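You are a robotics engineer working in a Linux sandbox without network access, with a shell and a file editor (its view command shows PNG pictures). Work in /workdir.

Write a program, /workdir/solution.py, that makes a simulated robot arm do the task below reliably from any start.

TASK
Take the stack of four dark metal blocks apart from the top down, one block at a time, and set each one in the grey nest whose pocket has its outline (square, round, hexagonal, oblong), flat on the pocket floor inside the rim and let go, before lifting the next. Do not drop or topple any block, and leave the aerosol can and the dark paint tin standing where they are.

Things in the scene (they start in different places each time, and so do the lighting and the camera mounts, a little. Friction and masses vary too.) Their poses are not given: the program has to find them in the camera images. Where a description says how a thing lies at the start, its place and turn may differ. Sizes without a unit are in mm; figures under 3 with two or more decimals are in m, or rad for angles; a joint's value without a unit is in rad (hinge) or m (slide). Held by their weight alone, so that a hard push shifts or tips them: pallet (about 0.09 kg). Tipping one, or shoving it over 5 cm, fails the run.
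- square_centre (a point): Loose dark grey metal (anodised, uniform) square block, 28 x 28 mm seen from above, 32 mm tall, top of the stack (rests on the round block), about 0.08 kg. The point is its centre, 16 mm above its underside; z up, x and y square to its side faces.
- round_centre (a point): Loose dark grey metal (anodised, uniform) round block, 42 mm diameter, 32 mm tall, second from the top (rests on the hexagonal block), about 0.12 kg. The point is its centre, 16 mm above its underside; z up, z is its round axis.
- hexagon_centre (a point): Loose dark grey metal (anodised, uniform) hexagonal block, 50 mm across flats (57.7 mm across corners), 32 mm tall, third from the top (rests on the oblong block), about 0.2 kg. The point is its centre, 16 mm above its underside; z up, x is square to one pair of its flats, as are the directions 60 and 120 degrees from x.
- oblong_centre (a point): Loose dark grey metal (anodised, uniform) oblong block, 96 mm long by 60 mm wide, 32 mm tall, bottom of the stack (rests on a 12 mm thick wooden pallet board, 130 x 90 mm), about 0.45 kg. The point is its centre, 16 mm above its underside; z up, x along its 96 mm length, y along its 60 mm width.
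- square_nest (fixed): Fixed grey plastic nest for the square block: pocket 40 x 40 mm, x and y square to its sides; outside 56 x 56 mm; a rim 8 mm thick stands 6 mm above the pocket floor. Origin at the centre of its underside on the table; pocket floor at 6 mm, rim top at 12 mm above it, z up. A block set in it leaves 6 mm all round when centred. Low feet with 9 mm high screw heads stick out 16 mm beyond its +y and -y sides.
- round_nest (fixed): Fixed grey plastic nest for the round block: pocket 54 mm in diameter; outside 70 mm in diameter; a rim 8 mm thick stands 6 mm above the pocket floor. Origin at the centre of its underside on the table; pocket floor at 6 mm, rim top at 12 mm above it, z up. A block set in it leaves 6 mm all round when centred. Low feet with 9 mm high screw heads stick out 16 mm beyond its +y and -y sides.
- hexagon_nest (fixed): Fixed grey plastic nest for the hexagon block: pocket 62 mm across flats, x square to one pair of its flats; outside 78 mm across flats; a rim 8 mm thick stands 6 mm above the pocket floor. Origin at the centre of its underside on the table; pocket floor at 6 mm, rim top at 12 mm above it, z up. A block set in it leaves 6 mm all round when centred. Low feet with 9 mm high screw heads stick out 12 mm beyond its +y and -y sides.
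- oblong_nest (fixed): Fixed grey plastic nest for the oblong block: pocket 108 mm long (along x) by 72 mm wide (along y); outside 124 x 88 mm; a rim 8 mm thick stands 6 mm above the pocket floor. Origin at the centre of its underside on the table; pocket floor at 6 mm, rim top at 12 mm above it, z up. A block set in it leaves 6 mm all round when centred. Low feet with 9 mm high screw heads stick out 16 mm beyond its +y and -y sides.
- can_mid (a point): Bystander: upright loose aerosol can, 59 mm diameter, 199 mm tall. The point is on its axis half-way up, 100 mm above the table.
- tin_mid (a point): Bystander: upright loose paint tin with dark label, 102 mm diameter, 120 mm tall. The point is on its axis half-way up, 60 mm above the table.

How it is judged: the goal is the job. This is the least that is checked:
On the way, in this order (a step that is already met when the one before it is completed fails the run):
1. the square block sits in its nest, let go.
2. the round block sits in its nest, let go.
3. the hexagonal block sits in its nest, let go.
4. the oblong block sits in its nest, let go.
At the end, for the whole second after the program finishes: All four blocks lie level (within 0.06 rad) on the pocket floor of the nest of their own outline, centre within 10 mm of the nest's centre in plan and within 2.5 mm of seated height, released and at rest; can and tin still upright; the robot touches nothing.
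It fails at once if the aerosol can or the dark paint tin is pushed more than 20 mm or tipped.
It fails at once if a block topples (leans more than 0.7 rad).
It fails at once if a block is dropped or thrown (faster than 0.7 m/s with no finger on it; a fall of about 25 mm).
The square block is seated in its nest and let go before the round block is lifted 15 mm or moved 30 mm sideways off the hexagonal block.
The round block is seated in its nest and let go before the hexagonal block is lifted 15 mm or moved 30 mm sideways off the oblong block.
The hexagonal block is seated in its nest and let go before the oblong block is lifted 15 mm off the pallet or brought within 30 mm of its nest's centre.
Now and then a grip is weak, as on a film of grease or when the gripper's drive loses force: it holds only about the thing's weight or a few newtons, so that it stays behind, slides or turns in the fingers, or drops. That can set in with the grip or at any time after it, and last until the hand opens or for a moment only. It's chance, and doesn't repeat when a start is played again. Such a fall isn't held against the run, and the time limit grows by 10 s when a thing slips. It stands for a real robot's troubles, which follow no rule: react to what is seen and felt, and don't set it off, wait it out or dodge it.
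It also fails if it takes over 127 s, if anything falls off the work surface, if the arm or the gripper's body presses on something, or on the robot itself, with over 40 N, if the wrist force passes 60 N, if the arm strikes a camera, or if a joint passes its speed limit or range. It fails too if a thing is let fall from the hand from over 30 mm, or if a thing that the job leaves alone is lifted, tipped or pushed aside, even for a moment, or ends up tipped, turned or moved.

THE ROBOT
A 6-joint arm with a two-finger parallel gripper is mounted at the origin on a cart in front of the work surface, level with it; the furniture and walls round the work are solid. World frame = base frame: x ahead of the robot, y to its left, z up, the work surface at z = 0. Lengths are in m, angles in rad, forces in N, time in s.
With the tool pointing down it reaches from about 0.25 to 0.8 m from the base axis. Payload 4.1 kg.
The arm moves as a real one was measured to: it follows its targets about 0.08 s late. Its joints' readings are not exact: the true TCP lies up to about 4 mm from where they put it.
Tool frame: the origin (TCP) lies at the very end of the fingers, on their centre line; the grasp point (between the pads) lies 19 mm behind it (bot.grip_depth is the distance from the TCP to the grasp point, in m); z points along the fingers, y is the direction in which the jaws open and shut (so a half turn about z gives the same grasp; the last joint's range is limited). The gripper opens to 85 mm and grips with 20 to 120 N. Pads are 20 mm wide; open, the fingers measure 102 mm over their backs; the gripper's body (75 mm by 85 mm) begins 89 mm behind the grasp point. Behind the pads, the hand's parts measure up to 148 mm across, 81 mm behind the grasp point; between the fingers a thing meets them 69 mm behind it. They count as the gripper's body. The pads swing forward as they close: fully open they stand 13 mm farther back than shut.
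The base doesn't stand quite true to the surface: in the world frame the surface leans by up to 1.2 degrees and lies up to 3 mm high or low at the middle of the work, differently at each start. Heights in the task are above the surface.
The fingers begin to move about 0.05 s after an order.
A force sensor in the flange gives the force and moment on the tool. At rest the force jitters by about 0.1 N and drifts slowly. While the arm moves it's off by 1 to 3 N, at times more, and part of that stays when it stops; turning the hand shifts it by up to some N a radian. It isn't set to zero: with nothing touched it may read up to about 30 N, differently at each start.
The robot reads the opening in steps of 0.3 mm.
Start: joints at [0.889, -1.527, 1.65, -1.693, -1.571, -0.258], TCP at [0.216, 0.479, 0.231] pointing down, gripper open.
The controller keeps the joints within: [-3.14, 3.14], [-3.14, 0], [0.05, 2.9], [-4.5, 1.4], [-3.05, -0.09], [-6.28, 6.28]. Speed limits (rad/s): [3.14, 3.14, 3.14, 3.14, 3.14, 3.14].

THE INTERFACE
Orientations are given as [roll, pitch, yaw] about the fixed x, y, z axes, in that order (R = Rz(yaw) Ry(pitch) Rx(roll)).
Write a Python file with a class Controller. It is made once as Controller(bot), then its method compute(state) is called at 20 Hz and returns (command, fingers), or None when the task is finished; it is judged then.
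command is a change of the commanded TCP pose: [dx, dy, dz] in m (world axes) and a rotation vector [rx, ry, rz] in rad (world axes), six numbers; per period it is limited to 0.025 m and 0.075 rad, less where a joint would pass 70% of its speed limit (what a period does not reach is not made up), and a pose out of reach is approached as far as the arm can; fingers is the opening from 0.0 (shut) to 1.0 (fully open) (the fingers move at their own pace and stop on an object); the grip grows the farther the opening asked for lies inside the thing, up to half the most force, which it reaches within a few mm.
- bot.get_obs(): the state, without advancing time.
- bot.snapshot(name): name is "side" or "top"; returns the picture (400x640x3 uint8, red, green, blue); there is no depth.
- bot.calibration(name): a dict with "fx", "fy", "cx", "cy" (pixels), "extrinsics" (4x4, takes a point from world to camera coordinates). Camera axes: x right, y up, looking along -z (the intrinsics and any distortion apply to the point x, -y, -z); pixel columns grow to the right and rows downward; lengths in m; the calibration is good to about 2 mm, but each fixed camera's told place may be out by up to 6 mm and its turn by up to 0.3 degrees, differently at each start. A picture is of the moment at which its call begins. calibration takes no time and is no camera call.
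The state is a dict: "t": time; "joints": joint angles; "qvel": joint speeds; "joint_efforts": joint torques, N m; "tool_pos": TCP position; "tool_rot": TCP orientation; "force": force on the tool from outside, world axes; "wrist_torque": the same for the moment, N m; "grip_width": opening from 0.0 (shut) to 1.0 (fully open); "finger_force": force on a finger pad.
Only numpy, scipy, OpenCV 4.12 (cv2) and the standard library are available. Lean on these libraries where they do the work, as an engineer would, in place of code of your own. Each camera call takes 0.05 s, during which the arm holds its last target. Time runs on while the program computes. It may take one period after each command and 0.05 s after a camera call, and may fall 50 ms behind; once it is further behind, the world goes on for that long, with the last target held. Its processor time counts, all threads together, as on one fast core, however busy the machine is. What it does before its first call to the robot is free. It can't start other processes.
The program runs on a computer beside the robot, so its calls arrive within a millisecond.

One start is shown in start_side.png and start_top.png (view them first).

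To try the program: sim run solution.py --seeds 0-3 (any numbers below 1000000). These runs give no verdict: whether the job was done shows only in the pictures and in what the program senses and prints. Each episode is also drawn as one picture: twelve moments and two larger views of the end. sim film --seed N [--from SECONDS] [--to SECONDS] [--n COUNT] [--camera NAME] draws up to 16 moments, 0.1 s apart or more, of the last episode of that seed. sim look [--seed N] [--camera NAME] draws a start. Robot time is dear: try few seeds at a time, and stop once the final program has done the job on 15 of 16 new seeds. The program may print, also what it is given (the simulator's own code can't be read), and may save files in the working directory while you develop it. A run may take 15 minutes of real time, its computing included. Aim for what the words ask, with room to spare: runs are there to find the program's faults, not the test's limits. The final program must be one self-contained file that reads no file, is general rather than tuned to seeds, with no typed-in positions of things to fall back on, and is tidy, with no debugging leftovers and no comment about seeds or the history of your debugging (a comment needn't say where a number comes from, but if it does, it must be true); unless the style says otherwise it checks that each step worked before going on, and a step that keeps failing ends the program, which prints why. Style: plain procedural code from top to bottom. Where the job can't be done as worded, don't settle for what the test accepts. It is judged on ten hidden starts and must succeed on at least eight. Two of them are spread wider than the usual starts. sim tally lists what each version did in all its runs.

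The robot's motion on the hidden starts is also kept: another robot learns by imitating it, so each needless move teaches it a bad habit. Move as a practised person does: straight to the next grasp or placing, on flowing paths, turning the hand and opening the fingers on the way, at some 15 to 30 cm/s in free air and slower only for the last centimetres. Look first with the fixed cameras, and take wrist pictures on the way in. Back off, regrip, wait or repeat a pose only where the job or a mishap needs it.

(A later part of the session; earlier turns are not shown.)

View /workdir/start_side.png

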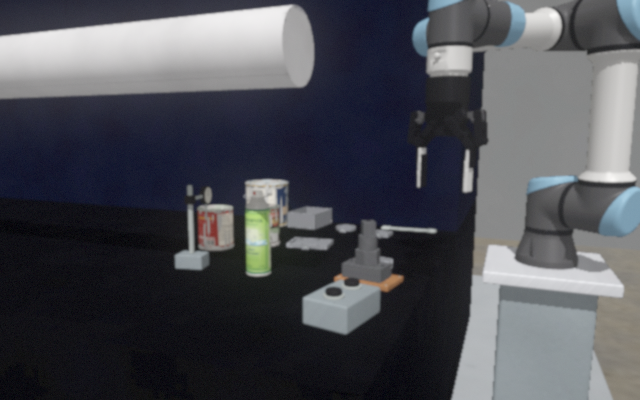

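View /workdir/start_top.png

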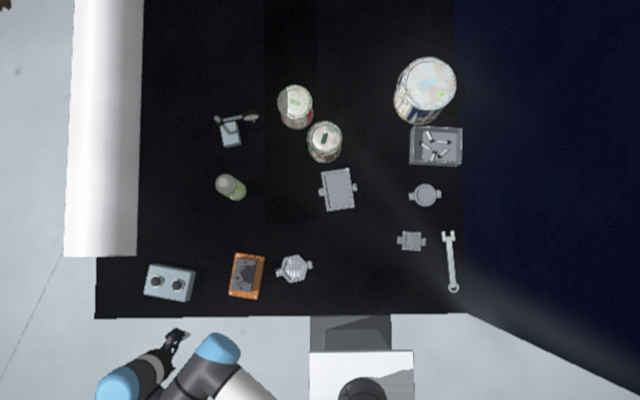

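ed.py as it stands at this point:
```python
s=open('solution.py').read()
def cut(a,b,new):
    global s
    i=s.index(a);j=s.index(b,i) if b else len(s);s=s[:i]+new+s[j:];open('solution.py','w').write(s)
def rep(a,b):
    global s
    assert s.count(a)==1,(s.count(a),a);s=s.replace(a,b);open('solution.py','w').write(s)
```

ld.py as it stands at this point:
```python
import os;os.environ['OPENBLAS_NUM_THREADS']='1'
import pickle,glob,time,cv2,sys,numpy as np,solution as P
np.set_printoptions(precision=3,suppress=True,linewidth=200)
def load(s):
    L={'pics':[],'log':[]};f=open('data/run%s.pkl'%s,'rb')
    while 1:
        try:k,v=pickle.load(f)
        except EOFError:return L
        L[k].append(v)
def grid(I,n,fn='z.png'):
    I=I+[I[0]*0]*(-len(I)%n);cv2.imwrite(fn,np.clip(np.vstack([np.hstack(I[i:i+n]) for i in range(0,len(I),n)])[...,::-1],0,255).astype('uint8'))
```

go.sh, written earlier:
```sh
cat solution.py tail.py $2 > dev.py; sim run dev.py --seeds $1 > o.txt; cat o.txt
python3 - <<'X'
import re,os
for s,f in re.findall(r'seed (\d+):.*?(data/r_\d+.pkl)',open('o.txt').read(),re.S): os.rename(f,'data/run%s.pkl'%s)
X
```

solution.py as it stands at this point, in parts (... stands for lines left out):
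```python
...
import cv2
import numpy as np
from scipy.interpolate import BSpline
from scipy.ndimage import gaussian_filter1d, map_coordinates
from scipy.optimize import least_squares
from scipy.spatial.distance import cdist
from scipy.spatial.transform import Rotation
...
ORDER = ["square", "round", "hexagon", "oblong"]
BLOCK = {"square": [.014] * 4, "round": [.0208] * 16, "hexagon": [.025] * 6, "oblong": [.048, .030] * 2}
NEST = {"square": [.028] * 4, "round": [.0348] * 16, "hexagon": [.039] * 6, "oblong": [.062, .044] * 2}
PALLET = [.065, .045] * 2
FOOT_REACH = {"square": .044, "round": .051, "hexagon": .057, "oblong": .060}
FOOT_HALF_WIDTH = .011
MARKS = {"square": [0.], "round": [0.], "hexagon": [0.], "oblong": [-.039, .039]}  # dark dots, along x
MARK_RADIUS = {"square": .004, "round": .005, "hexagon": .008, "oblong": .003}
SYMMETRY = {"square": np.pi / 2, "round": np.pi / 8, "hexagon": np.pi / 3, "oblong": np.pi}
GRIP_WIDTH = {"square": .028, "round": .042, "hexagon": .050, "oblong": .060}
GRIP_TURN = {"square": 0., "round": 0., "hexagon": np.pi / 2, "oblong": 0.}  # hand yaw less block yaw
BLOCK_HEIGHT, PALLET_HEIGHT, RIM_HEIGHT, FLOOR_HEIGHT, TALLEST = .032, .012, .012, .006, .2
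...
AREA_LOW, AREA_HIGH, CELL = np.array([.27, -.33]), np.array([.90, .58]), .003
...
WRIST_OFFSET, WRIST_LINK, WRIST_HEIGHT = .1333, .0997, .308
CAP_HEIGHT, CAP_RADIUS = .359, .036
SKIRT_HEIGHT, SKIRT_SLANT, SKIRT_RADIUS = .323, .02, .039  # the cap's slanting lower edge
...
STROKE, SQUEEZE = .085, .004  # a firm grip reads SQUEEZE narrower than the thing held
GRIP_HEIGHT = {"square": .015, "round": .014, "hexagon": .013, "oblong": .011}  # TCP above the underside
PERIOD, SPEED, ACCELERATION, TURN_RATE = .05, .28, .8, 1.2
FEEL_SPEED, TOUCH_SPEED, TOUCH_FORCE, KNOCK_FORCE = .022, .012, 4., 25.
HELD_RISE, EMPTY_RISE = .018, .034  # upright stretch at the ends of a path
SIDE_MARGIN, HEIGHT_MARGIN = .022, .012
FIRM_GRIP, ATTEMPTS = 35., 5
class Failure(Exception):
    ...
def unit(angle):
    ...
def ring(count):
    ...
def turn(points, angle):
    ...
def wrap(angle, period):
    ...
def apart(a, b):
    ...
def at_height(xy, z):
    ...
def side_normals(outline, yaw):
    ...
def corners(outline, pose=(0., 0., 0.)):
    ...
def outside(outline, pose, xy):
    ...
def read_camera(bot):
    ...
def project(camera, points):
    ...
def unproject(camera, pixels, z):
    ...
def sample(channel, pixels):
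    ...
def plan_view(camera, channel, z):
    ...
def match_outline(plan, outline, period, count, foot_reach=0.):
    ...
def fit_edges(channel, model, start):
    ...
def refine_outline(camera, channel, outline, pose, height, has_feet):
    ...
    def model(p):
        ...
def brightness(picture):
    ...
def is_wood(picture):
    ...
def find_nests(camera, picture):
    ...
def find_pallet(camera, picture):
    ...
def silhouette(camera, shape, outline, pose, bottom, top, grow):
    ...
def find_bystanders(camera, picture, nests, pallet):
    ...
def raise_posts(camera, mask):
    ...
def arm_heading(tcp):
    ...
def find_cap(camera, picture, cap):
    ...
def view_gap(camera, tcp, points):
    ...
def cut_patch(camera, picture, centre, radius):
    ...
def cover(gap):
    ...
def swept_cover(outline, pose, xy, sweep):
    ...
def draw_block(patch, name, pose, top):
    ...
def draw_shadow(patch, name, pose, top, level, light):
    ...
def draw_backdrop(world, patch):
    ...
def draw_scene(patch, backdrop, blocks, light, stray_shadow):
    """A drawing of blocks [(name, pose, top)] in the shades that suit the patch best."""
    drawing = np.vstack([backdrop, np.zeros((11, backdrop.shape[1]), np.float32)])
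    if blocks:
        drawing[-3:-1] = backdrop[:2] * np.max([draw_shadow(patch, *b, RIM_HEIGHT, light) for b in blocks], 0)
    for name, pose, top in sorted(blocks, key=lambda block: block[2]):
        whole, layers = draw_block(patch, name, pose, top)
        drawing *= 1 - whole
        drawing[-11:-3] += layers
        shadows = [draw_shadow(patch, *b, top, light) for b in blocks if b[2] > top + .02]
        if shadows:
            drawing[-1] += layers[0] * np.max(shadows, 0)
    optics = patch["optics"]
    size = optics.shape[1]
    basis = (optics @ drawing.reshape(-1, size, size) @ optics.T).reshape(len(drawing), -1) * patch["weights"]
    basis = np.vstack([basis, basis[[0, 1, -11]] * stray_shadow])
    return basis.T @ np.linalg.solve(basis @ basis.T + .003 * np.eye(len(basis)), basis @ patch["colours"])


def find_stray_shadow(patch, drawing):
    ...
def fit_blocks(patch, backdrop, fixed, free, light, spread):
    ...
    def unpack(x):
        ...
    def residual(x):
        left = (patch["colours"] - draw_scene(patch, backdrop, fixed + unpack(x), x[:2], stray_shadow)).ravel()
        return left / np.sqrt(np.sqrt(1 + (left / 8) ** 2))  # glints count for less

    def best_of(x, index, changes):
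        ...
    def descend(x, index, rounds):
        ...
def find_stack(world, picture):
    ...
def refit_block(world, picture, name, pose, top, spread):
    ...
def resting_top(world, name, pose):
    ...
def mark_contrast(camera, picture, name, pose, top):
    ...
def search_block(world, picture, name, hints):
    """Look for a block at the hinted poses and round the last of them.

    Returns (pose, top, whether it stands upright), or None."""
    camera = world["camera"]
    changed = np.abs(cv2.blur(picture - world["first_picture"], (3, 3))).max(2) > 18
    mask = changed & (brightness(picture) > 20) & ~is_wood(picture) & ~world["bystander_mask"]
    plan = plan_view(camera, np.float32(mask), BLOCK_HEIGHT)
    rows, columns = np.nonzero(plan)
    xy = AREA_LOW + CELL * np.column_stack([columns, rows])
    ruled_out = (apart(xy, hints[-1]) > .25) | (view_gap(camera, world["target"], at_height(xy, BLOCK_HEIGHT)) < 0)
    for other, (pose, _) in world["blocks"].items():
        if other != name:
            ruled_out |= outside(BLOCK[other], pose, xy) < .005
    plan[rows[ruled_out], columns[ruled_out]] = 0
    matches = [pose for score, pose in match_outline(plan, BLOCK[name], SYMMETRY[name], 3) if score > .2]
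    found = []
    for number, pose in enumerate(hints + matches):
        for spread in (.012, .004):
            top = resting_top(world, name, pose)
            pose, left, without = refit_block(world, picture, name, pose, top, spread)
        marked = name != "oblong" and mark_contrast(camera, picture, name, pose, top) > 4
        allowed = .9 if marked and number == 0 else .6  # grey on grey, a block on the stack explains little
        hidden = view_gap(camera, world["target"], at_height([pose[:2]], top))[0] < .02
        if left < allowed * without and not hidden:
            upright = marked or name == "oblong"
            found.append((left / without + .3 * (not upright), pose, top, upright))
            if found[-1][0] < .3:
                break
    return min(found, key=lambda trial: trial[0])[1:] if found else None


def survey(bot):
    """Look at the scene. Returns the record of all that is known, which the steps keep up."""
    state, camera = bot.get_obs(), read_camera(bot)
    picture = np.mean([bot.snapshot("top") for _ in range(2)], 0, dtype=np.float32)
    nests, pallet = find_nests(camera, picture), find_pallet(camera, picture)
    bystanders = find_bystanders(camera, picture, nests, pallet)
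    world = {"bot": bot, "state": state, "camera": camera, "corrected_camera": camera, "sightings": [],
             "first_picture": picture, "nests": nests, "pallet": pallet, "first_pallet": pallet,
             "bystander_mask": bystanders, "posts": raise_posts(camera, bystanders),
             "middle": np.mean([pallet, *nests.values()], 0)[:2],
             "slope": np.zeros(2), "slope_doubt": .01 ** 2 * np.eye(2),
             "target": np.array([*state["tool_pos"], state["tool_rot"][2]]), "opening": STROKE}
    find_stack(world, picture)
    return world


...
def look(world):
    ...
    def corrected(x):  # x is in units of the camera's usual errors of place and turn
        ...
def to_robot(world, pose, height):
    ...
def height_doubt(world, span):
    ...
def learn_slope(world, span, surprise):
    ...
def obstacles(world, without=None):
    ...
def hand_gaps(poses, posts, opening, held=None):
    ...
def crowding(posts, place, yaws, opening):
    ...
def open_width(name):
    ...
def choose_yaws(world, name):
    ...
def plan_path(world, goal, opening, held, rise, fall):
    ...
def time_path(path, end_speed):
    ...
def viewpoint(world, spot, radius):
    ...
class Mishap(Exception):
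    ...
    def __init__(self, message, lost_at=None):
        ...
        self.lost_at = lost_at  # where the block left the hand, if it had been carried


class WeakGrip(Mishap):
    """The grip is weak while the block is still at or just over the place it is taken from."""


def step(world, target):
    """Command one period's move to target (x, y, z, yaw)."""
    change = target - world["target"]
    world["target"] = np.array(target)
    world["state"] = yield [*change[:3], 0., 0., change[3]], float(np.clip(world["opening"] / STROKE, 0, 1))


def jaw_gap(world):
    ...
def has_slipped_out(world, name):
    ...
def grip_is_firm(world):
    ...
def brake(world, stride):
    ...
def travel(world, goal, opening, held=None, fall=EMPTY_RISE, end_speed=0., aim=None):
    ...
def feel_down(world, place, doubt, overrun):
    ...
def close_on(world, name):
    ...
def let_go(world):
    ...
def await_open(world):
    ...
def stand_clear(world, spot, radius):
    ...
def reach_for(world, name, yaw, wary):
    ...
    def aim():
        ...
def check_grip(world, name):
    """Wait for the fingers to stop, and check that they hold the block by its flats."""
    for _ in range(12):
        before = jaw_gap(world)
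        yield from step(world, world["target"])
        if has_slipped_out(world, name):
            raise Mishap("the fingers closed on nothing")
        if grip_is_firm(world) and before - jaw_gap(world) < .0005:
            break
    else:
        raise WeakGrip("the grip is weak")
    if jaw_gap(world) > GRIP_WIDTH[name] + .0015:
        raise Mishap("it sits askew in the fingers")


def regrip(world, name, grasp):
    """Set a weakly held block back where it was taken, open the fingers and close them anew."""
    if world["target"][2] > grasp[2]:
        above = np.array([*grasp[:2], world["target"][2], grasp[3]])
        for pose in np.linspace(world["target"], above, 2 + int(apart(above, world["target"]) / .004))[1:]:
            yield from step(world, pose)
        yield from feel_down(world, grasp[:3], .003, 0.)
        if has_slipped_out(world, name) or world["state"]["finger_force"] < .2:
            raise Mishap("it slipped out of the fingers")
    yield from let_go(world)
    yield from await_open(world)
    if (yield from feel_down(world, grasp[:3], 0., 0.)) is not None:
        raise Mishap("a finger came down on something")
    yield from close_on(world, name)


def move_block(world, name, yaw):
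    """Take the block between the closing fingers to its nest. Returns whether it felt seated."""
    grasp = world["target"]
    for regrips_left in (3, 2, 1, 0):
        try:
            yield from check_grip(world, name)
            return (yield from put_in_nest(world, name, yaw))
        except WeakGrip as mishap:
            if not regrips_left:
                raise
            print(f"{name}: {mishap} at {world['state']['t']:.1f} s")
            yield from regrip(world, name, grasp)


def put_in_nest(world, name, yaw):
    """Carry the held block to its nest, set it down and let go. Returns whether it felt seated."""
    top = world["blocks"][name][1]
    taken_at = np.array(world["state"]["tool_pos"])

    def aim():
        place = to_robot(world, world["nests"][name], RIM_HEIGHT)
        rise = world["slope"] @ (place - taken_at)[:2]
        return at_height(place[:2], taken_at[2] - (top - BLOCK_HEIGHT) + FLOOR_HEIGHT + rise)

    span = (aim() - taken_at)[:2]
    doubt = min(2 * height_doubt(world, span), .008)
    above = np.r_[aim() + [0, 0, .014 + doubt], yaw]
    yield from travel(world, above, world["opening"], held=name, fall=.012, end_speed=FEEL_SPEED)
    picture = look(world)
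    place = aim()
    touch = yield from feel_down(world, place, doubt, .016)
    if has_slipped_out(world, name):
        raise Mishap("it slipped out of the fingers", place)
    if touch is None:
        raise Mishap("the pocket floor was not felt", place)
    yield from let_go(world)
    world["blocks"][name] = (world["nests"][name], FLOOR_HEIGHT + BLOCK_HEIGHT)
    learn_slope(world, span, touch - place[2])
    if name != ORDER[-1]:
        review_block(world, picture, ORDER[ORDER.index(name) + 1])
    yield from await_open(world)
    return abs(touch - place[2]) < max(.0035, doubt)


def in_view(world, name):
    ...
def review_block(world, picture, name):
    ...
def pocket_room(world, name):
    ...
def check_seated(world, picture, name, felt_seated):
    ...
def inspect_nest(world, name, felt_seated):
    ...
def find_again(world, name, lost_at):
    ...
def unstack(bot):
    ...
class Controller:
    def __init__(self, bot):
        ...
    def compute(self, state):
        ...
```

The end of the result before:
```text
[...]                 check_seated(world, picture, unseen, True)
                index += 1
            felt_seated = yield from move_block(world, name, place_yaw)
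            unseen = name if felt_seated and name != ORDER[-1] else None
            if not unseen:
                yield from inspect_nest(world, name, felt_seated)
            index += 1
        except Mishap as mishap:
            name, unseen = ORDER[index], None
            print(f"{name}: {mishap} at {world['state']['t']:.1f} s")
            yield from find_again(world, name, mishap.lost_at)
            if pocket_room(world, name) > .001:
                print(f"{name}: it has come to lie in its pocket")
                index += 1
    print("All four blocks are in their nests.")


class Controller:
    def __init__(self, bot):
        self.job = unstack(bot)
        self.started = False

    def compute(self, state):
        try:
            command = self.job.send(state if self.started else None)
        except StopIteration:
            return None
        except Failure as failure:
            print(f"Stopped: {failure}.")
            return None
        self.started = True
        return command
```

```bash
cd /workdir; python3 - <<'E'
from ed import *
rep('''        above = np.array([*grasp[:2]''','''        world["opening"] = GRIP_WIDTH[name] - .007  # so that the pads cannot swing down onto a block they lose
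        above = np.array([*grasp[:2]''')
rep('''        if has_slipped_out(world, name) or world["state"]["finger_force"] < .2:''','''        if jaw_gap(world) < world["opening"] + .001 or world["state"]["finger_force"] < .2:''')
E
rm pics/look_*; for s in $(seq 500 579); do sim look --seed $s --camera top; done > /dev/null
cat > t9.py <<'E'
from ld import *
d=pickle.load(open('data/s009.pkl','rb'))
class B:
    def __init__(s,im):s.im=im
    def calibration(s,n):return d['cal'][n]
    def get_obs(s):return d['st']
    def snapshot(s,n):return s.im
I=[]
for f in sorted(glob.glob('pics/look_*')):
    im=cv2.imread(f)[...,::-1].copy()
    try:w=P.survey(B(im))
    except Exception as e:print(f,e);continue
    p=w['posts'];c=p[(p[:,0]>.48)&(p[:,0]<.72)&(p[:,1]>.28)];b=w['blocks']
    o=[P.apart(b[x][0],b[y][0])*1e3 for x,y in zip(P.ORDER,P.ORDER[1:])]
    if (c[:,2]>.19).sum()<35 or max(o)>5:print(f,'can posts',(c[:,2]>.19).sum(),np.round(o,1))
    for n,q in w['nests'].items():cv2.putText(im,n[0].upper(),tuple(np.int32(P.project(w['camera'],P.at_height(q[:2],0.)))+[-4,4]),0,.4,(255,0,0))
    I.append(im[130:320,190:470])
print(len(I));grid(I[:42],7)
E
python3 t9.py
```

View /workdir/z.png

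```text
pics/look_20.png can posts 42 [1.9 2.6 5.2]
pics/look_43.png can posts 42 [ 8.6 11.7  2. ]
pics/look_46.png can posts 36 [4.8 5.6 0.5]
pics/look_58.png can posts 34 [2.3 2.7 2.1]
pics/look_59.png can posts 43 [6.6 5.5 3. ]
pics/look_60.png can posts 0 [1.7 2.6 1.2]
pics/look_63.png can posts 0 [13.2  5.7  2.4]
pics/look_83.png can posts 37 [5.  2.5 7.9]
80
```

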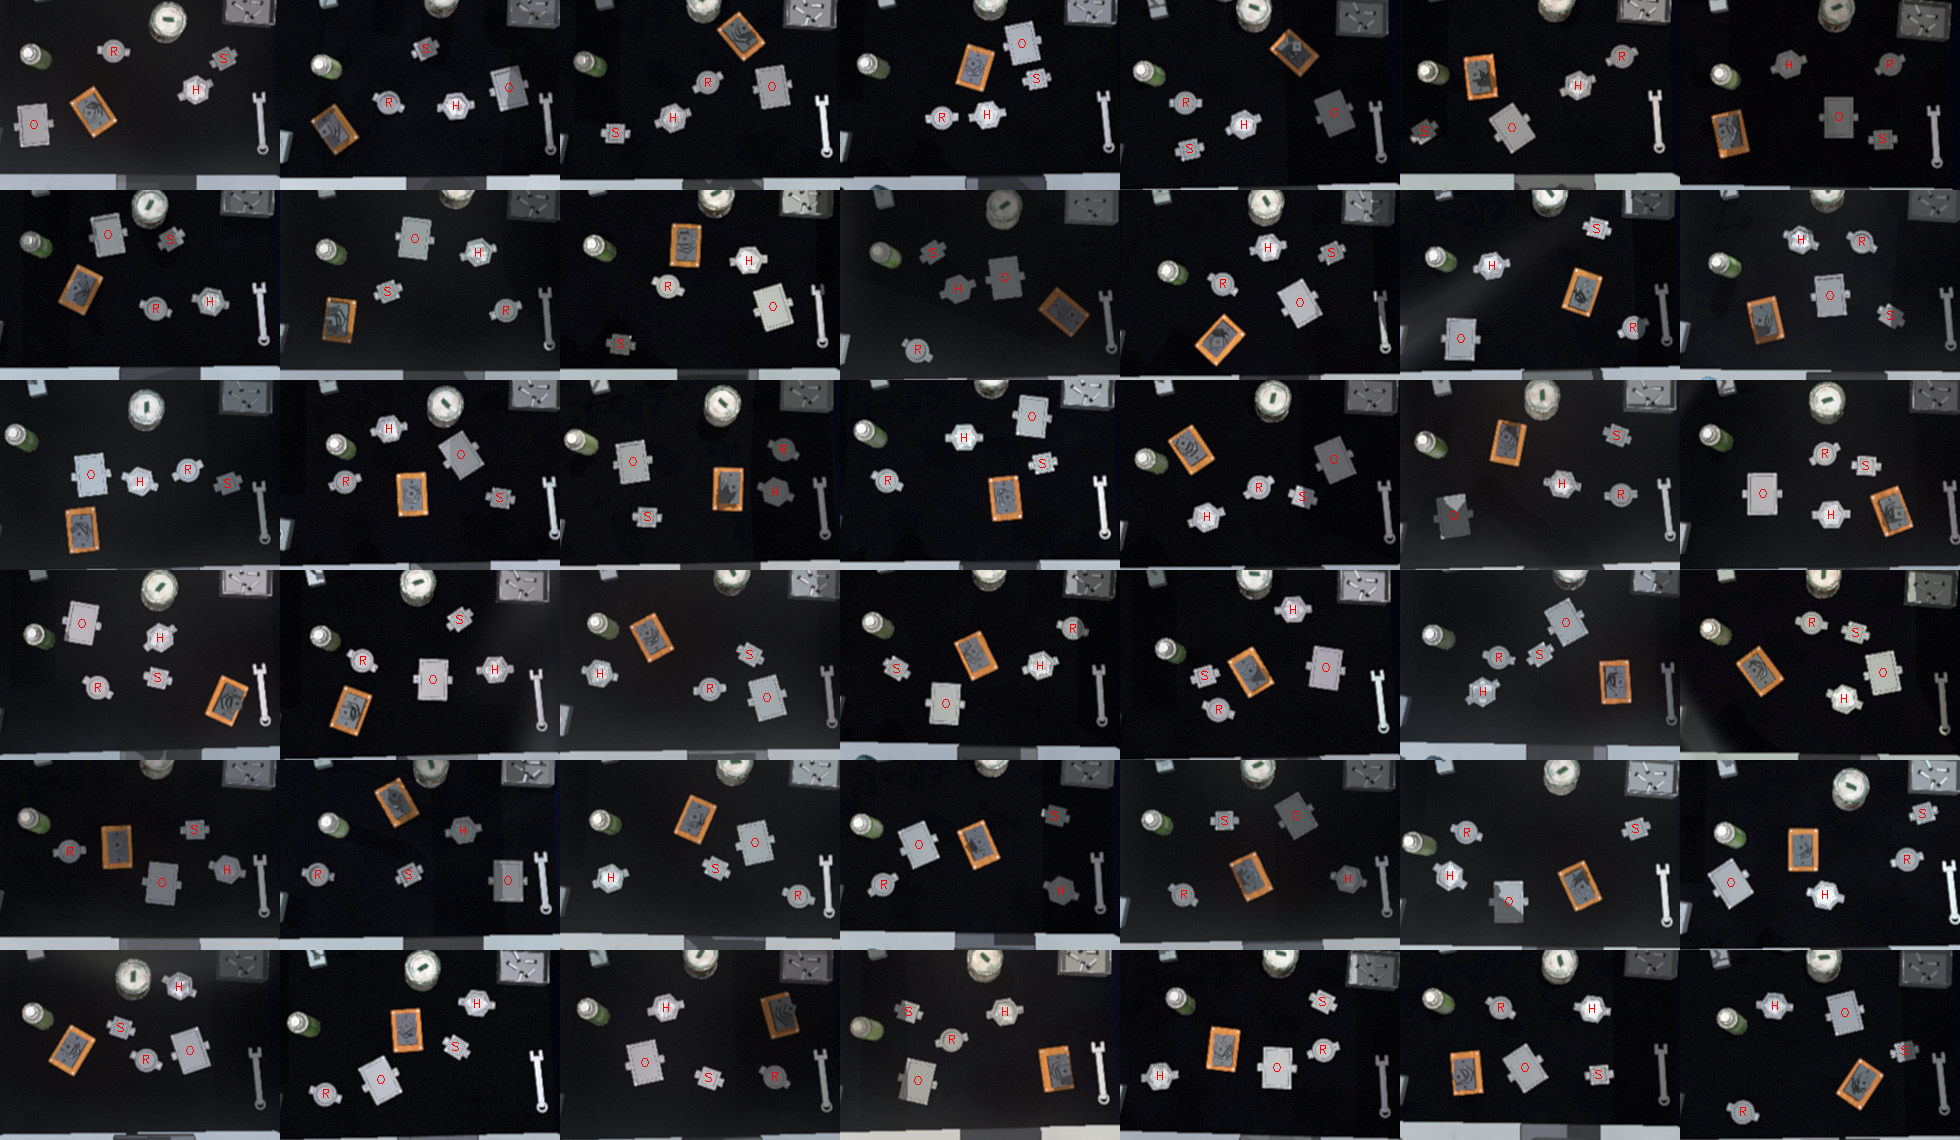

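```bash
cd /workdir; sed -n 1,7p t9.py > t10.py; cat >> t10.py <<'E'
I=[]
for k in sys.argv[1:]:
    im=cv2.imread('pics/look_%s.png'%k)[...,::-1].copy();w=P.survey(B(im));cam=w['camera']
    c=P.project(cam,P.at_height(w['pallet'][:2],.07)).round();o=1.6*cv2.resize(cv2.getRectSubPix(im,(53,53),tuple(c)),None,fx=6,fy=6,interpolation=2);I.append(o.copy())
    for n,(q,top) in w['blocks'].items():cv2.polylines(o,[np.int32((P.project(cam,P.at_height(P.corners(P.BLOCK[n],q),top))-c+26.5)*6)],1,(255,0,0))
    I.append(o);m=im*1.5;m[...,2]+=w['bystander_mask']*100;I.append(cv2.resize(m[140:246,180:286],None,fx=3,fy=3));print(k,w['light'])
grid(I,6)
E
python3 t10.py 20 43 46 58 59 60 63 83
```

View /workdir/z.png

```text
20 [-0.525 -0.342]
43 [-0.241 -0.539]
46 [-0.064  0.339]
58 [-0.142 -0.097]
59 [-2.125  0.877]
60 [-0.09 -0.02]
63 [0.48 0.05]
83 [-2.291  1.021]
```

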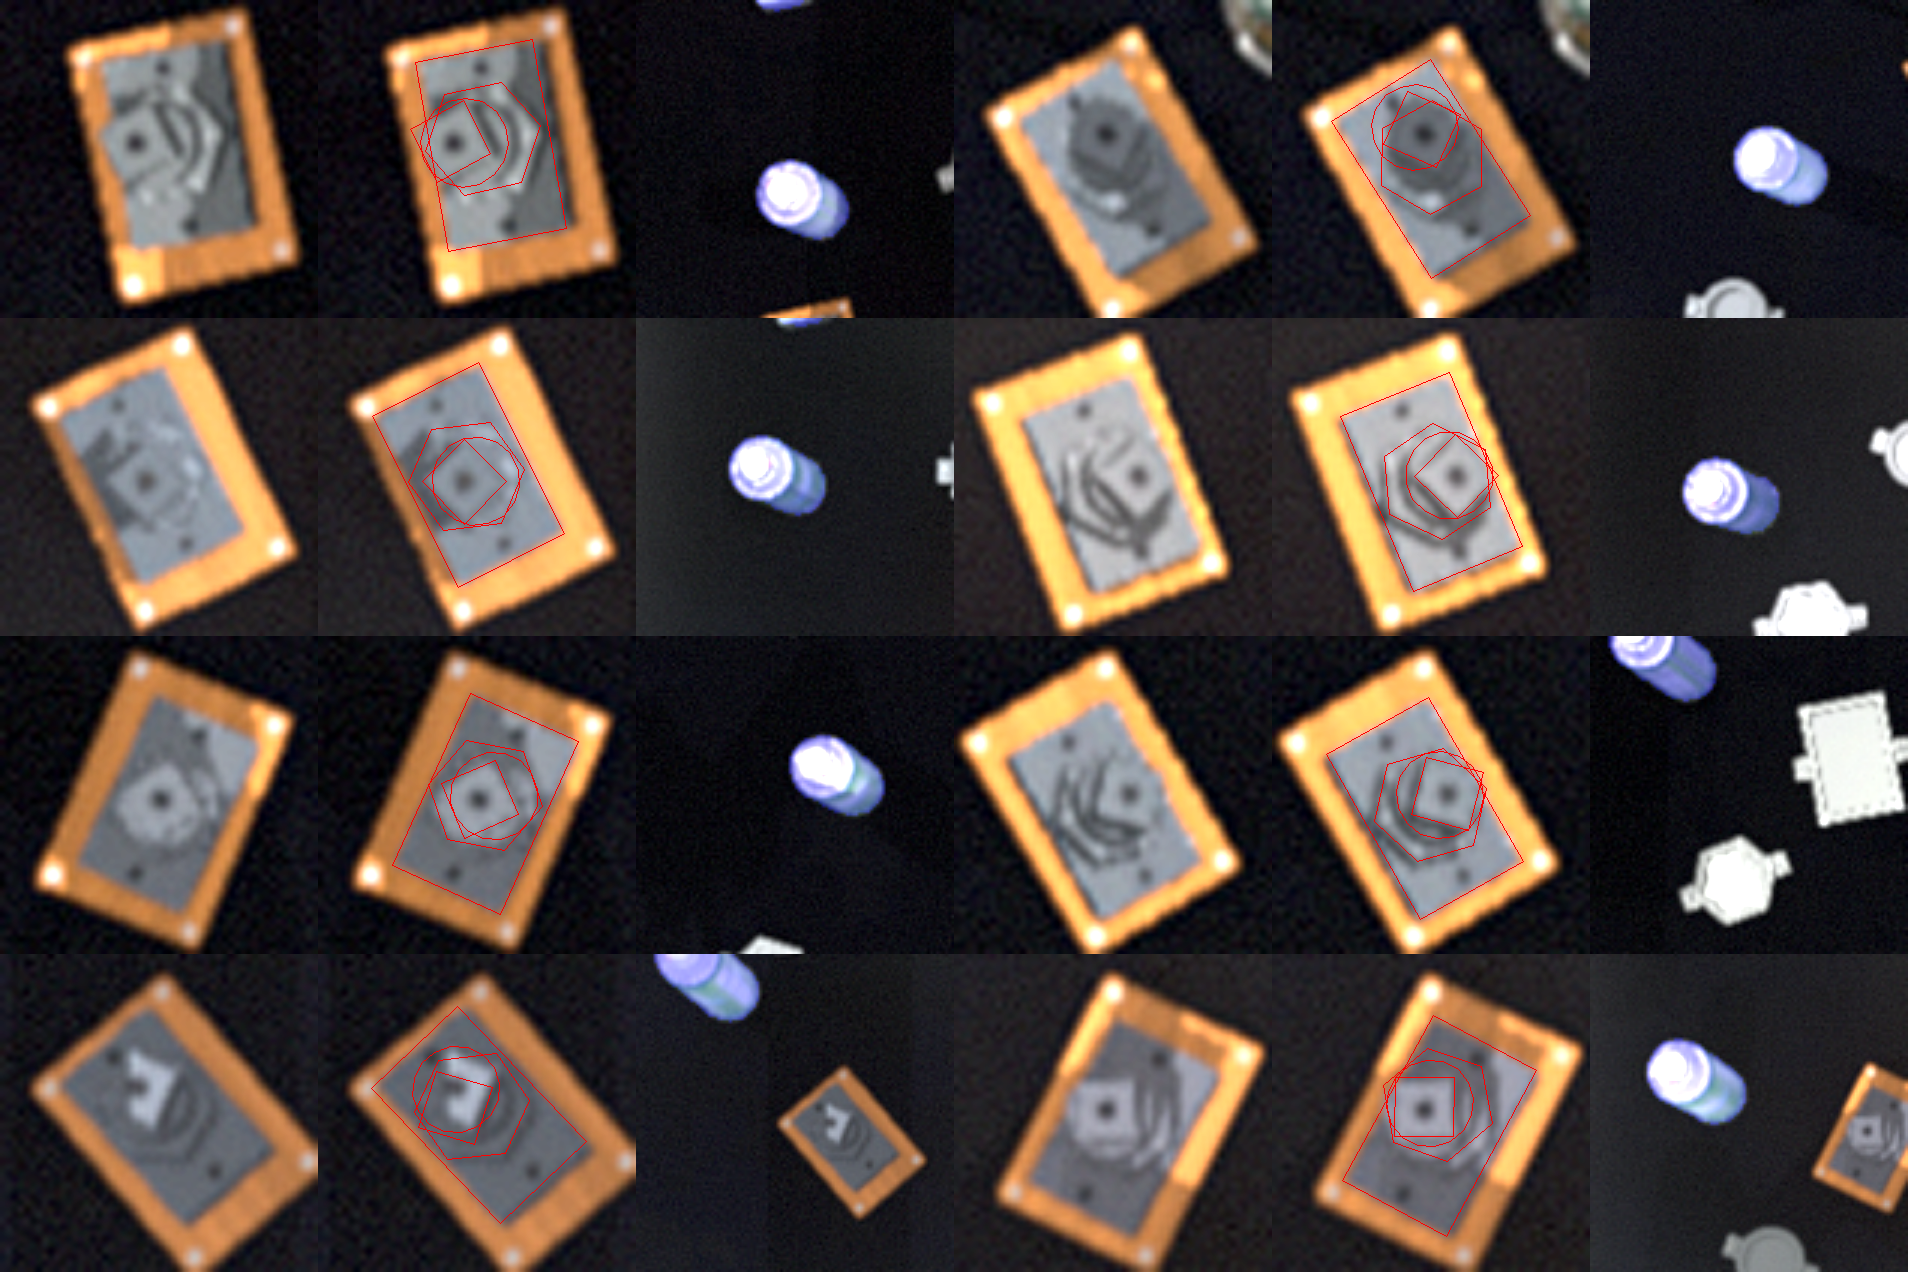

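```bash
cd /workdir; python3 - <<'E'
from ed import *
cut("    drawing = np.vstack([backdrop","    return basis.T @",'''    tops, sides = len(backdrop) + 3, len(backdrop) + 3 + len(blocks)
    drawing = np.zeros((sides + 7, backdrop.shape[1]), np.float32)  # backdrop, 3 shadows, each top, the rest
    drawing[:len(backdrop)] = backdrop
    if blocks:
        drawing[tops - 3:tops - 1] = backdrop[:2] * np.max([draw_shadow(patch, *b, RIM_HEIGHT, light) for b in blocks], 0)
    for i, (name, pose, top) in enumerate(sorted(blocks, key=lambda block: block[2])):
        whole, layers = draw_block(patch, name, pose, top)
        drawing *= 1 - whole
        drawing[tops + i] = layers[0]
        drawing[sides:] += layers[1:]
        shadows = [draw_shadow(patch, *b, top, light) for b in blocks if b[2] > top + .02]
        if shadows:
            drawing[tops - 1] += layers[0] * np.max(shadows, 0)
    optics = patch["optics"]
    size = optics.shape[1]
    basis = (optics @ drawing.reshape(-1, size, size) @ optics.T).reshape(len(drawing), -1) * patch["weights"]
    basis = np.vstack([basis, basis[:2] * stray_shadow, basis[tops:sides] * stray_shadow])
''')
rep('''        return left / np.sqrt(np.sqrt(1 + (left / 8) ** 2))  # glints count for less
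''','''        overhang = np.diff(x[2:].reshape(-1, 3)[:, :2], axis=0).ravel()  # stacked blocks are roughly concentric
        return np.r_[left / np.sqrt(np.sqrt(1 + (left / 8) ** 2)), 6000 * overhang]  # glints count for less
''')
rep('''def step(world''','''class SkewGrip(Mishap):
    """The fingers have jammed on the block's corners."""


def step(world''')
rep('raise Mishap("it sits askew','raise SkewGrip("it sits askew')
rep('''    """Set a weakly held block back where it was taken, open the fingers and close them anew."""
    if world["target"][2] > grasp[2]:''','''    """Set a badly held block back where it was taken, open the fingers and close them anew at grasp."""
    if world["target"][2] > grasp[2]:''')
rep('''    yield from await_open(world)
    if (yield from feel''','''    yield from await_open(world)
    while abs(grasp[3] - world["target"][3]) > .001:
        yield from step(world, world["target"] + [0, 0, 0, np.clip(grasp[3] - world["target"][3], -.05, .05)])
    if (yield from feel''')
cut("    for regrips_left in","def put_in_nest",'''    turns = [.25, -.5, .75] if name in ("square", "hexagon") else []  # to either side, in periods of its outline
    for regrips_left in (3, 2, 1, 0):
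        try:
            yield from check_grip(world, name)
            return (yield from put_in_nest(world, name, yaw))
        except (WeakGrip, SkewGrip) as mishap:
            skew = isinstance(mishap, SkewGrip)
            if not regrips_left or (skew and not turns):
                raise
            if skew:
                grasp = grasp + [0, 0, 0, turns.pop(0) * SYMMETRY[name]]
                sweep = np.linspace(world["target"][3], grasp[3], 5)
                if crowding(world["posts"], grasp[:3], sweep, open_width(name)).max() > SIDE_MARGIN - .008:
                    raise
            print(f"{name}: {mishap} at {world['state']['t']:.1f} s")
            yield from regrip(world, name, grasp)


''')
E
python3 t9.py; python3 t3.py | grep data | cut -c1-150; python3 t10.py 20 43 46 58 59 60 63 83
```

View /workdir/z.png

```text
pics/look_58.png can posts 34 [2.2 2.2 1.9]
pics/look_60.png can posts 0 [1.3 2.  1. ]
pics/look_63.png can posts 0 [3.2 2.8 1.5]
80
data/s000.pkl 2.05 [0.103 0.541] [[1.57, 1.2, 0.0], [3.3, 2.41, 0.07], [3.62, 1.83, -0.01], [5.1, 1.86, 0.44]]
data/s001.pkl 1.57 [-0.144  0.192] [[-1.03, 4.17, 0.03], [0.39, 2.89, 0.37], [1.6, 1.02, 0.03], [0.68, 1.08, 0.5]]
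data/s002.pkl 1.61 [-0.052 -0.506] [[5.36, -0.2, 0.05], [5.49, -0.41, -0.22], [6.31, 1.07, 0.05], [5.47, 0.91, 0.47]]
data/s003.pkl 1.57 [-0.087  0.023] [[-2.86, -0.69, 0.01], [-2.76, 1.07, 0.15], [-3.86, -0.53, 0.01], [-4.47, -2.07, -0.01]]
data/s004.pkl 2.01 [ 0.248 -0.017] [[-2.78, -0.96, 0.0], [-0.87, -0.73, 0.01], [-0.61, 1.59, -0.0], [0.72, -0.35, 0.12]]
data/s005.pkl 1.63 [-0.615  0.452] [[4.52, -3.56, 0.04], [5.42, -3.2, -0.09], [-0.56, -4.26, 0.03], [3.51, -5.5, 0.68]]
data/s006.pkl 1.60 [-0.182 -0.008] [[-3.09, -0.44, 0.01], [-4.94, 0.5, -0.03], [-3.88, -0.32, 0.0], [-2.88, -0.91, 0.45]]
data/s007.pkl 1.64 [-0.243 -0.145] [[4.08, -3.12, 0.02], [2.63, -2.26, 0.03], [3.43, -4.29, 0.01], [1.04, -5.21, 0.58]]
data/s008.pkl 1.50 [ 0.055 -0.121] [[-1.44, -4.67, 0.0], [-1.99, -3.51, 0.06], [-2.74, -5.47, -0.01], [-1.64, -5.17, -0.38]]
data/s009.pkl 1.59 [-0.28  -0.046] [[1.08, 7.33, 0.05], [2.51, 8.92, -0.18], [2.95, 9.44, 0.04], [4.83, 9.34, 0.73]]
data/s010.pkl 1.53 [-0.028 -0.041] [[-2.44, 4.09, -0.01], [-2.57, 4.13, 0.12], [-3.51, 2.39, -0.02], [-1.98, 0.15, 0.35]]
data/s011.pkl 1.83 [-0.322 -0.223] [[0.11, -2.08, -0.02], [0.67, -0.65, -0.03], [0.5, -2.05, -0.02], [-0.92, -0.39, 0.07]]
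data/s012.pkl 1.59 [ 0.772 -0.455] [[-3.78, 5.67, 0.05], [-5.09, 5.26, 0.15], [-2.79, 3.62, 0.03], [-6.3, 2.09, 0.38]]
data/s013.pkl 1.29 [-0.272 -0.057] [[5.34, -1.04, 0.05], [4.41, -0.04, -0.21], [3.57, 1.56, 0.05], [3.2, -1.5, -0.08]]
data/s014.pkl 1.79 [0.252 0.163] [[1.47, -0.17, -0.03], [-0.14, 1.08, -0.29], [0.86, 1.8, -0.03], [0.87, 4.11, -0.75]]
data/s015.pkl 1.65 [-0.008  0.245] [[-1.0, 4.28, 0.04], [-1.07, 3.14, 0.2], [-2.42, 2.97, 0.03], [-4.5, 2.26, -0.22]]
data/s016.pkl 1.60 [-0.147  0.128] [[-2.65, -2.47, -0.0], [-2.18, -1.59, 0.14], [-2.17, -0.31, -0.01], [-2.69, -1.47, 0.15]]
data/s017.pkl 1.28 [-0.16 -0.  ] [[0.8, -1.21, 0.04], [0.4, -3.2, 0.28], [-0.52, -2.01, 0.03], [-0.1, -2.58, -0.09]]
data/s018.pkl 1.49 [0.599 0.729] [[4.88, -2.23, 0.01], [5.51, -1.99, 0.23], [3.9, -0.96, 0.0], [4.47, -0.15, -0.2]]
data/s019.pkl 1.48 [0.086 0.122] [[-0.57, 3.18, 0.01], [0.62, 2.68, 0.01], [-0.75, 0.91, -0.0], [-0.65, -0.07, 0.64]]
20 [-0.392 -0.434]
43 [-0.31  -0.743]
46 [-0.08   0.313]
58 [-0.14  -0.094]
59 [ 0.722 -0.625]
60 [-0.092 -0.012]
63 [0.327 0.046]
83 [ 0.407 -1.322]
```

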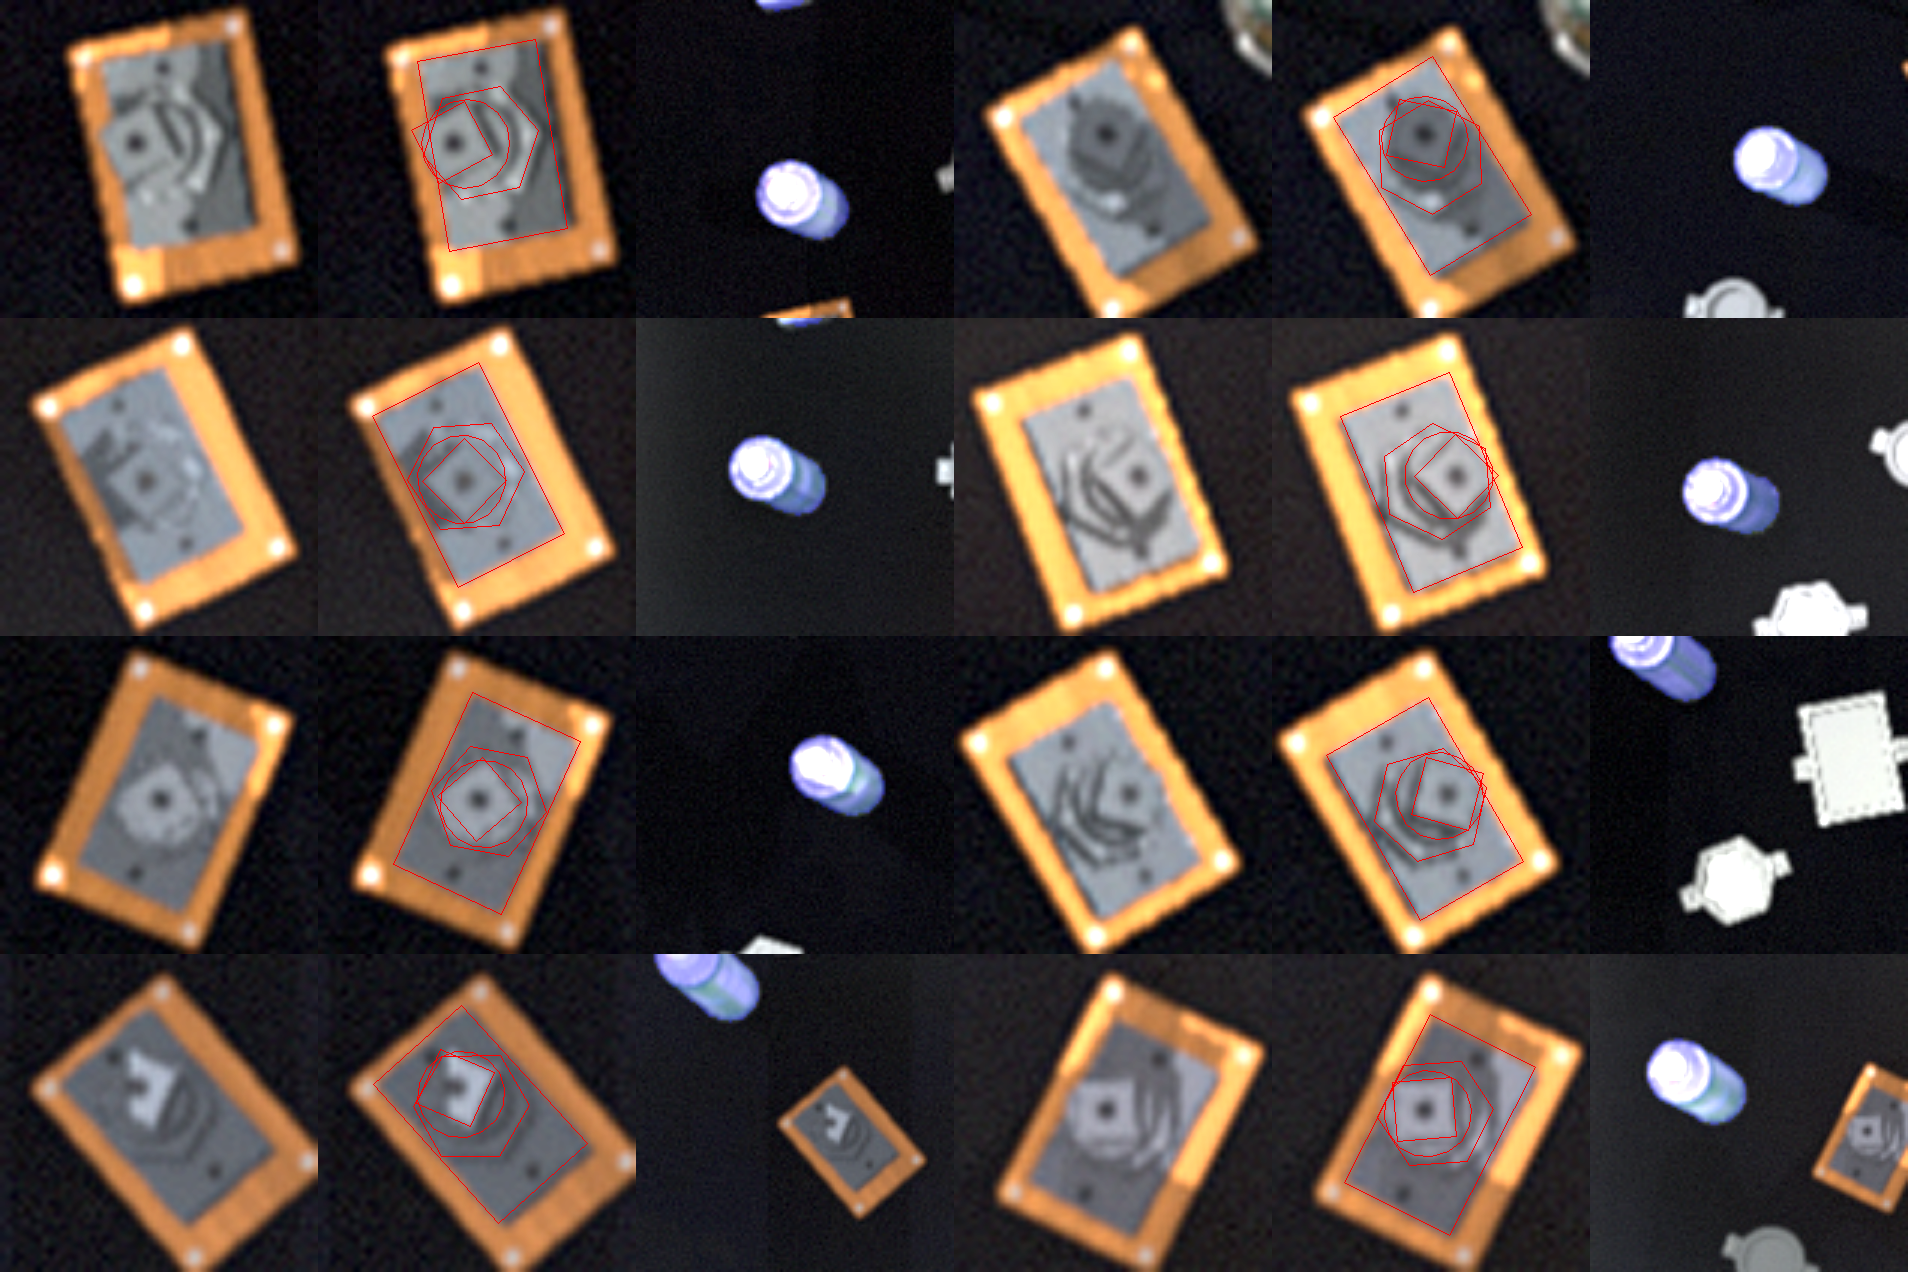

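```bash
cd /workdir; cat > inj3.py <<'E'
_cy=choose_yaws
def choose_yaws(w,n):
    a,b=_cy(w,n);return a+{'square':.6,'hexagon':.45}.get(n,0),b
E
bash go.sh 14 inj2.py | grep -v "find_cap\|learn_s"; bash go.sh 16 inj3.py | grep -v "find_cap\|refit"; awk 'length>120{print FILENAME":"FNR": "$0}' solution.py; sed -n 1,52p solution.py
```

```text
seed 14: stopped at 45.15 s: the program stopped with an error, or used up its computing time (45.15 s, 2.6 s of it while the program computed)
  peaks (forces smoothed over 0.04 s; joint_speed as a share of its limit): {'wrist_N': 21.72, 'joint_speed': 0.43}
  printed:
    Traceback (most recent call last):
      File "/workdir/dev.py", line 1106, in compute
        r=super().compute(st)
      File "/workdir/dev.py", line 1100, in compute
        for p in _L['pics'][s.n:]:pickle.dump(('pics',p),s.f)
                                  ~~~~~~~~~~~^^^^^^^^^^^^^^^^
    OSError: [Errno 27] File too large
      [0.00] survey 1969ms [0.2523 0.1636]
    data/r_1799214015884243703.pkl
    INJ {'square': array([-0.01  ,  0.0005, 60.    ]), 'round': array([-0.01 , -0.001,  5.   ]), 'hexagon': array([ 0.002 ,  0.0005, 60.    ]), 'oblong': array([0.008, 0.   , 5.   ])}
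    INJ weak square 4.725
    square: the grip went weak at 4.8 s
    square: it slipped out of the fingers at 5.0 s
      [6.53] refit_block 196ms square [ 0.5753 -0.0827  1.2222] 0.14 [-0.1 -1.2] 0.03 16.8 34.7
      [6.53] refit_block 136ms square [ 0.5751 -0.0839  1.2488] 0.14 [-0.2  0.3] -0.0 13.8 39.4
      [14.39] refit_block 116ms round [ 0.5752 -0.0849  0.3661] 0.108 [-0.3  0.1] 0.0 14.0 46.2
      [17.64] refit_block 92ms square [ 0.5376  0.4297 -0.5177] 0.038 [-0.4 -1.9] 0.04 31.3 147.1
    square: seen 2.0 mm from its nest's centre, 3.6 mm clear of the rim
    INJ weak round 17.9417
    round: the grip went weak at 18.0 s
      [21.89] refit_block 139ms hexagon [ 0.5742 -0.0857  1.16  ] 0.076 [-0.9 -0.5] -0.0 28.8 75.5
      [24.29] refit_block 88ms round [ 0.39    0.1969 -0.3512] 0.038 [-0.5 -1.1] 0.0 53.6 211.2
    round: seen 1.2 mm from its nest's centre, 4.8 mm clear of the rim
    INJ weak hexagon 24.5917
    hexagon: the grip went weak at 24.7 s
    hexagon: it slipped out of the fingers at 24.9 s
      [26.39] refit_block 203ms hexagon [ 0.5733 -0.0862  1.1573] 0.076 [ 0.2 -0.1] -0.01 22.4 60.6
      [26.39] refit_block 136ms hexagon [ 0.5735 -0.0863  1.1459] 0.076 [0. 0.] 0.0 27.3 76.2
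      [34.40] refit_block 113ms hexagon [0.6717 0.1444 0.012 ] 0.038 [-0.1 -0.6] 0.07 39.9 198.6
    hexagon: seen 0.6 mm from its nest's centre, 4.5 mm clear of the rim
    INJ weak oblong 34.95
    oblong: the grip went weak at 35.0 s
    oblong: it slipped out of the fingers at 35.5 s
      [37.05] refit_block 407ms oblong [ 0.5759 -0.0869  0.3659] 0.044 [-4.9  3.6] 0.16 18.2 33.1
      [37.05] refit_block 272ms oblong [ 0.571  -0.0833  0.5301] 0.044 [-1.6 -0.8] -0.0 18.1 36.3
      [37.05] refit_block 248ms oblong [ 0.57   -0.084   0.5236] 0.044 [0. 0.] 0.0 18.7 34.5
      [37.05] refit_block 252ms oblong [ 0.57   -0.084   0.5236] 0.044 [-1.  0.] 0.0 18.1 36.3
      [37.05] refit_block 300ms oblong [ 0.603  -0.066   0.5236] 0.044 [-16.4  -8.2] 0.01 23.7 26.3
      [37.05] refit_block 328ms oblong [ 0.5866 -0.0742  0.5356] 0.044 [-7.6 -5.1] -0.01 23.3 31.6
      [37.05] refit_block 316ms oblong [ 0.57   -0.045  -1.1519] 0.044 [ 10.7 -18.7] -1.57 30.0 30.6
      [37.05] refit_block 252ms oblong [ 0.5807 -0.0637  0.4242] 0.044 [ 3.6 -6.1] 0.1 26.4 32.0
      [45.05] refit_block 372ms oblong [ 0.4069 -0.1215  0.4844] 0.038 [-0.8 -0.1] 0.01 34.4 154.1
    oblong: seen 0.8 mm from its nest's centre, 5.0 mm clear of the rim
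    All four blocks are in their nests.
seed 14 drawn, picture: /workdir/pics/film_41_14.png
1 run
seed 16: ran (31.52 s, 0.88 s of it while the program computed)
  peaks (forces smoothed over 0.04 s; joint_speed as a share of its limit): {'wrist_N': 15.1, 'joint_speed': 0.33}
  printed:
      [0.00] survey 1554ms [-0.147  0.129]
    data/r_1799214124707918452.pkl
    square: it sits askew in the fingers at 4.5 s
    square: it sits askew in the fingers at 5.3 s
    square: the grip went weak at 6.7 s
      [10.57] learn_slope 0ms surprise 3.4 [-0.0018  0.0115] width 24.3 yaw 0.23
    square: seen 3.2 mm from its nest's centre, 1.5 mm clear of the rim
      [15.47] learn_slope 0ms surprise 1.9 [-0.0122  0.0114] width 37.3 yaw 0.23
    round: seen 1.1 mm from its nest's centre, 4.9 mm clear of the rim
    hexagon: it sits askew in the fingers at 17.7 s
    hexagon: it sits askew in the fingers at 18.4 s
      [21.77] learn_slope 0ms surprise -0.9 [-0.0087  0.0124] width 50.2 yaw 0.03
      [28.68] learn_slope 0ms surprise -11.7 [-0.0087  0.0124] width 56.7 yaw 0.05
    oblong: seen 1.7 mm from its nest's centre, 3.8 mm clear of the rim
    All four blocks are in their nests.
seed 16 drawn, picture: /workdir/pics/film_42_16.png
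1 run
solution.py:399:         drawing[tops - 3:tops - 1] = backdrop[:2] * np.max([draw_shadow(patch, *b, RIM_HEIGHT, light) for b in blocks], 0)
"""Take a stack of four blocks apart and set each block in the nest of its outline.

All things are found in the top camera's pictures. That camera's told pose is less exact than
the pockets allow, so it is corrected against the blue cap of the arm's wrist, which lies on the
tool axis. Heights are found by touch.

A "seen" pose is (x, y, yaw) as the told camera gives it for a level surface at z = 0;
to_robot() turns it into the place the arm must be sent to.
"""
import cv2
import numpy as np
from scipy.interpolate import BSpline
from scipy.ndimage import gaussian_filter1d, map_coordinates
from scipy.optimize import least_squares
from scipy.spatial.distance import cdist
from scipy.spatial.transform import Rotation

cv2.setNumThreads(1)

# Outlines: the distances of evenly turned sides from the centre, the first side facing +x.
ORDER = ["square", "round", "hexagon", "oblong"]
BLOCK = {"square": [.014] * 4, "round": [.0208] * 16, "hexagon": [.025] * 6, "oblong": [.048, .030] * 2}
NEST = {"square": [.028] * 4, "round": [.0348] * 16, "hexagon": [.039] * 6, "oblong": [.062, .044] * 2}
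PALLET = [.065, .045] * 2
FOOT_REACH = {"square": .044, "round": .051, "hexagon": .057, "oblong": .060}
FOOT_HALF_WIDTH = .011
MARKS = {"square": [0.], "round": [0.], "hexagon": [0.], "oblong": [-.039, .039]}  # dark dots, along x
MARK_RADIUS = {"square": .004, "round": .005, "hexagon": .008, "oblong": .003}
SYMMETRY = {"square": np.pi / 2, "round": np.pi / 8, "hexagon": np.pi / 3, "oblong": np.pi}
GRIP_WIDTH = {"square": .028, "round": .042, "hexagon": .050, "oblong": .060}
GRIP_TURN = {"square": 0., "round": 0., "hexagon": np.pi / 2, "oblong": 0.}  # hand yaw less block yaw
BLOCK_HEIGHT, PALLET_HEIGHT, RIM_HEIGHT, FLOOR_HEIGHT, TALLEST = .032, .012, .012, .006, .2

# The part of the surface that is searched, and the cell size of its plan view.
AREA_LOW, AREA_HIGH, CELL = np.array([.27, -.33]), np.array([.90, .58]), .003

# The arm's wrist. Heights are above the TCP with the tool pointing down.
WRIST_OFFSET, WRIST_LINK, WRIST_HEIGHT = .1333, .0997, .308
CAP_HEIGHT, CAP_RADIUS = .359, .036
SKIRT_HEIGHT, SKIRT_SLANT, SKIRT_RADIUS = .323, .02, .039  # the cap's slanting lower edge

# The hand and its motion.
STROKE, SQUEEZE = .085, .004  # a firm grip reads SQUEEZE narrower than the thing held
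GRIP_HEIGHT = {"square": .015, "round": .014, "hexagon": .013, "oblong": .011}  # TCP above the underside
PERIOD, SPEED, ACCELERATION, TURN_RATE = .05, .28, .8, 1.2
FEEL_SPEED, TOUCH_SPEED, TOUCH_FORCE, KNOCK_FORCE = .022, .012, 4., 25.
HELD_RISE, EMPTY_RISE = .018, .034  # upright stretch at the ends of a path
SIDE_MARGIN, HEIGHT_MARGIN = .022, .012
FIRM_GRIP, ATTEMPTS = 35., 5


class Failure(Exception):
```

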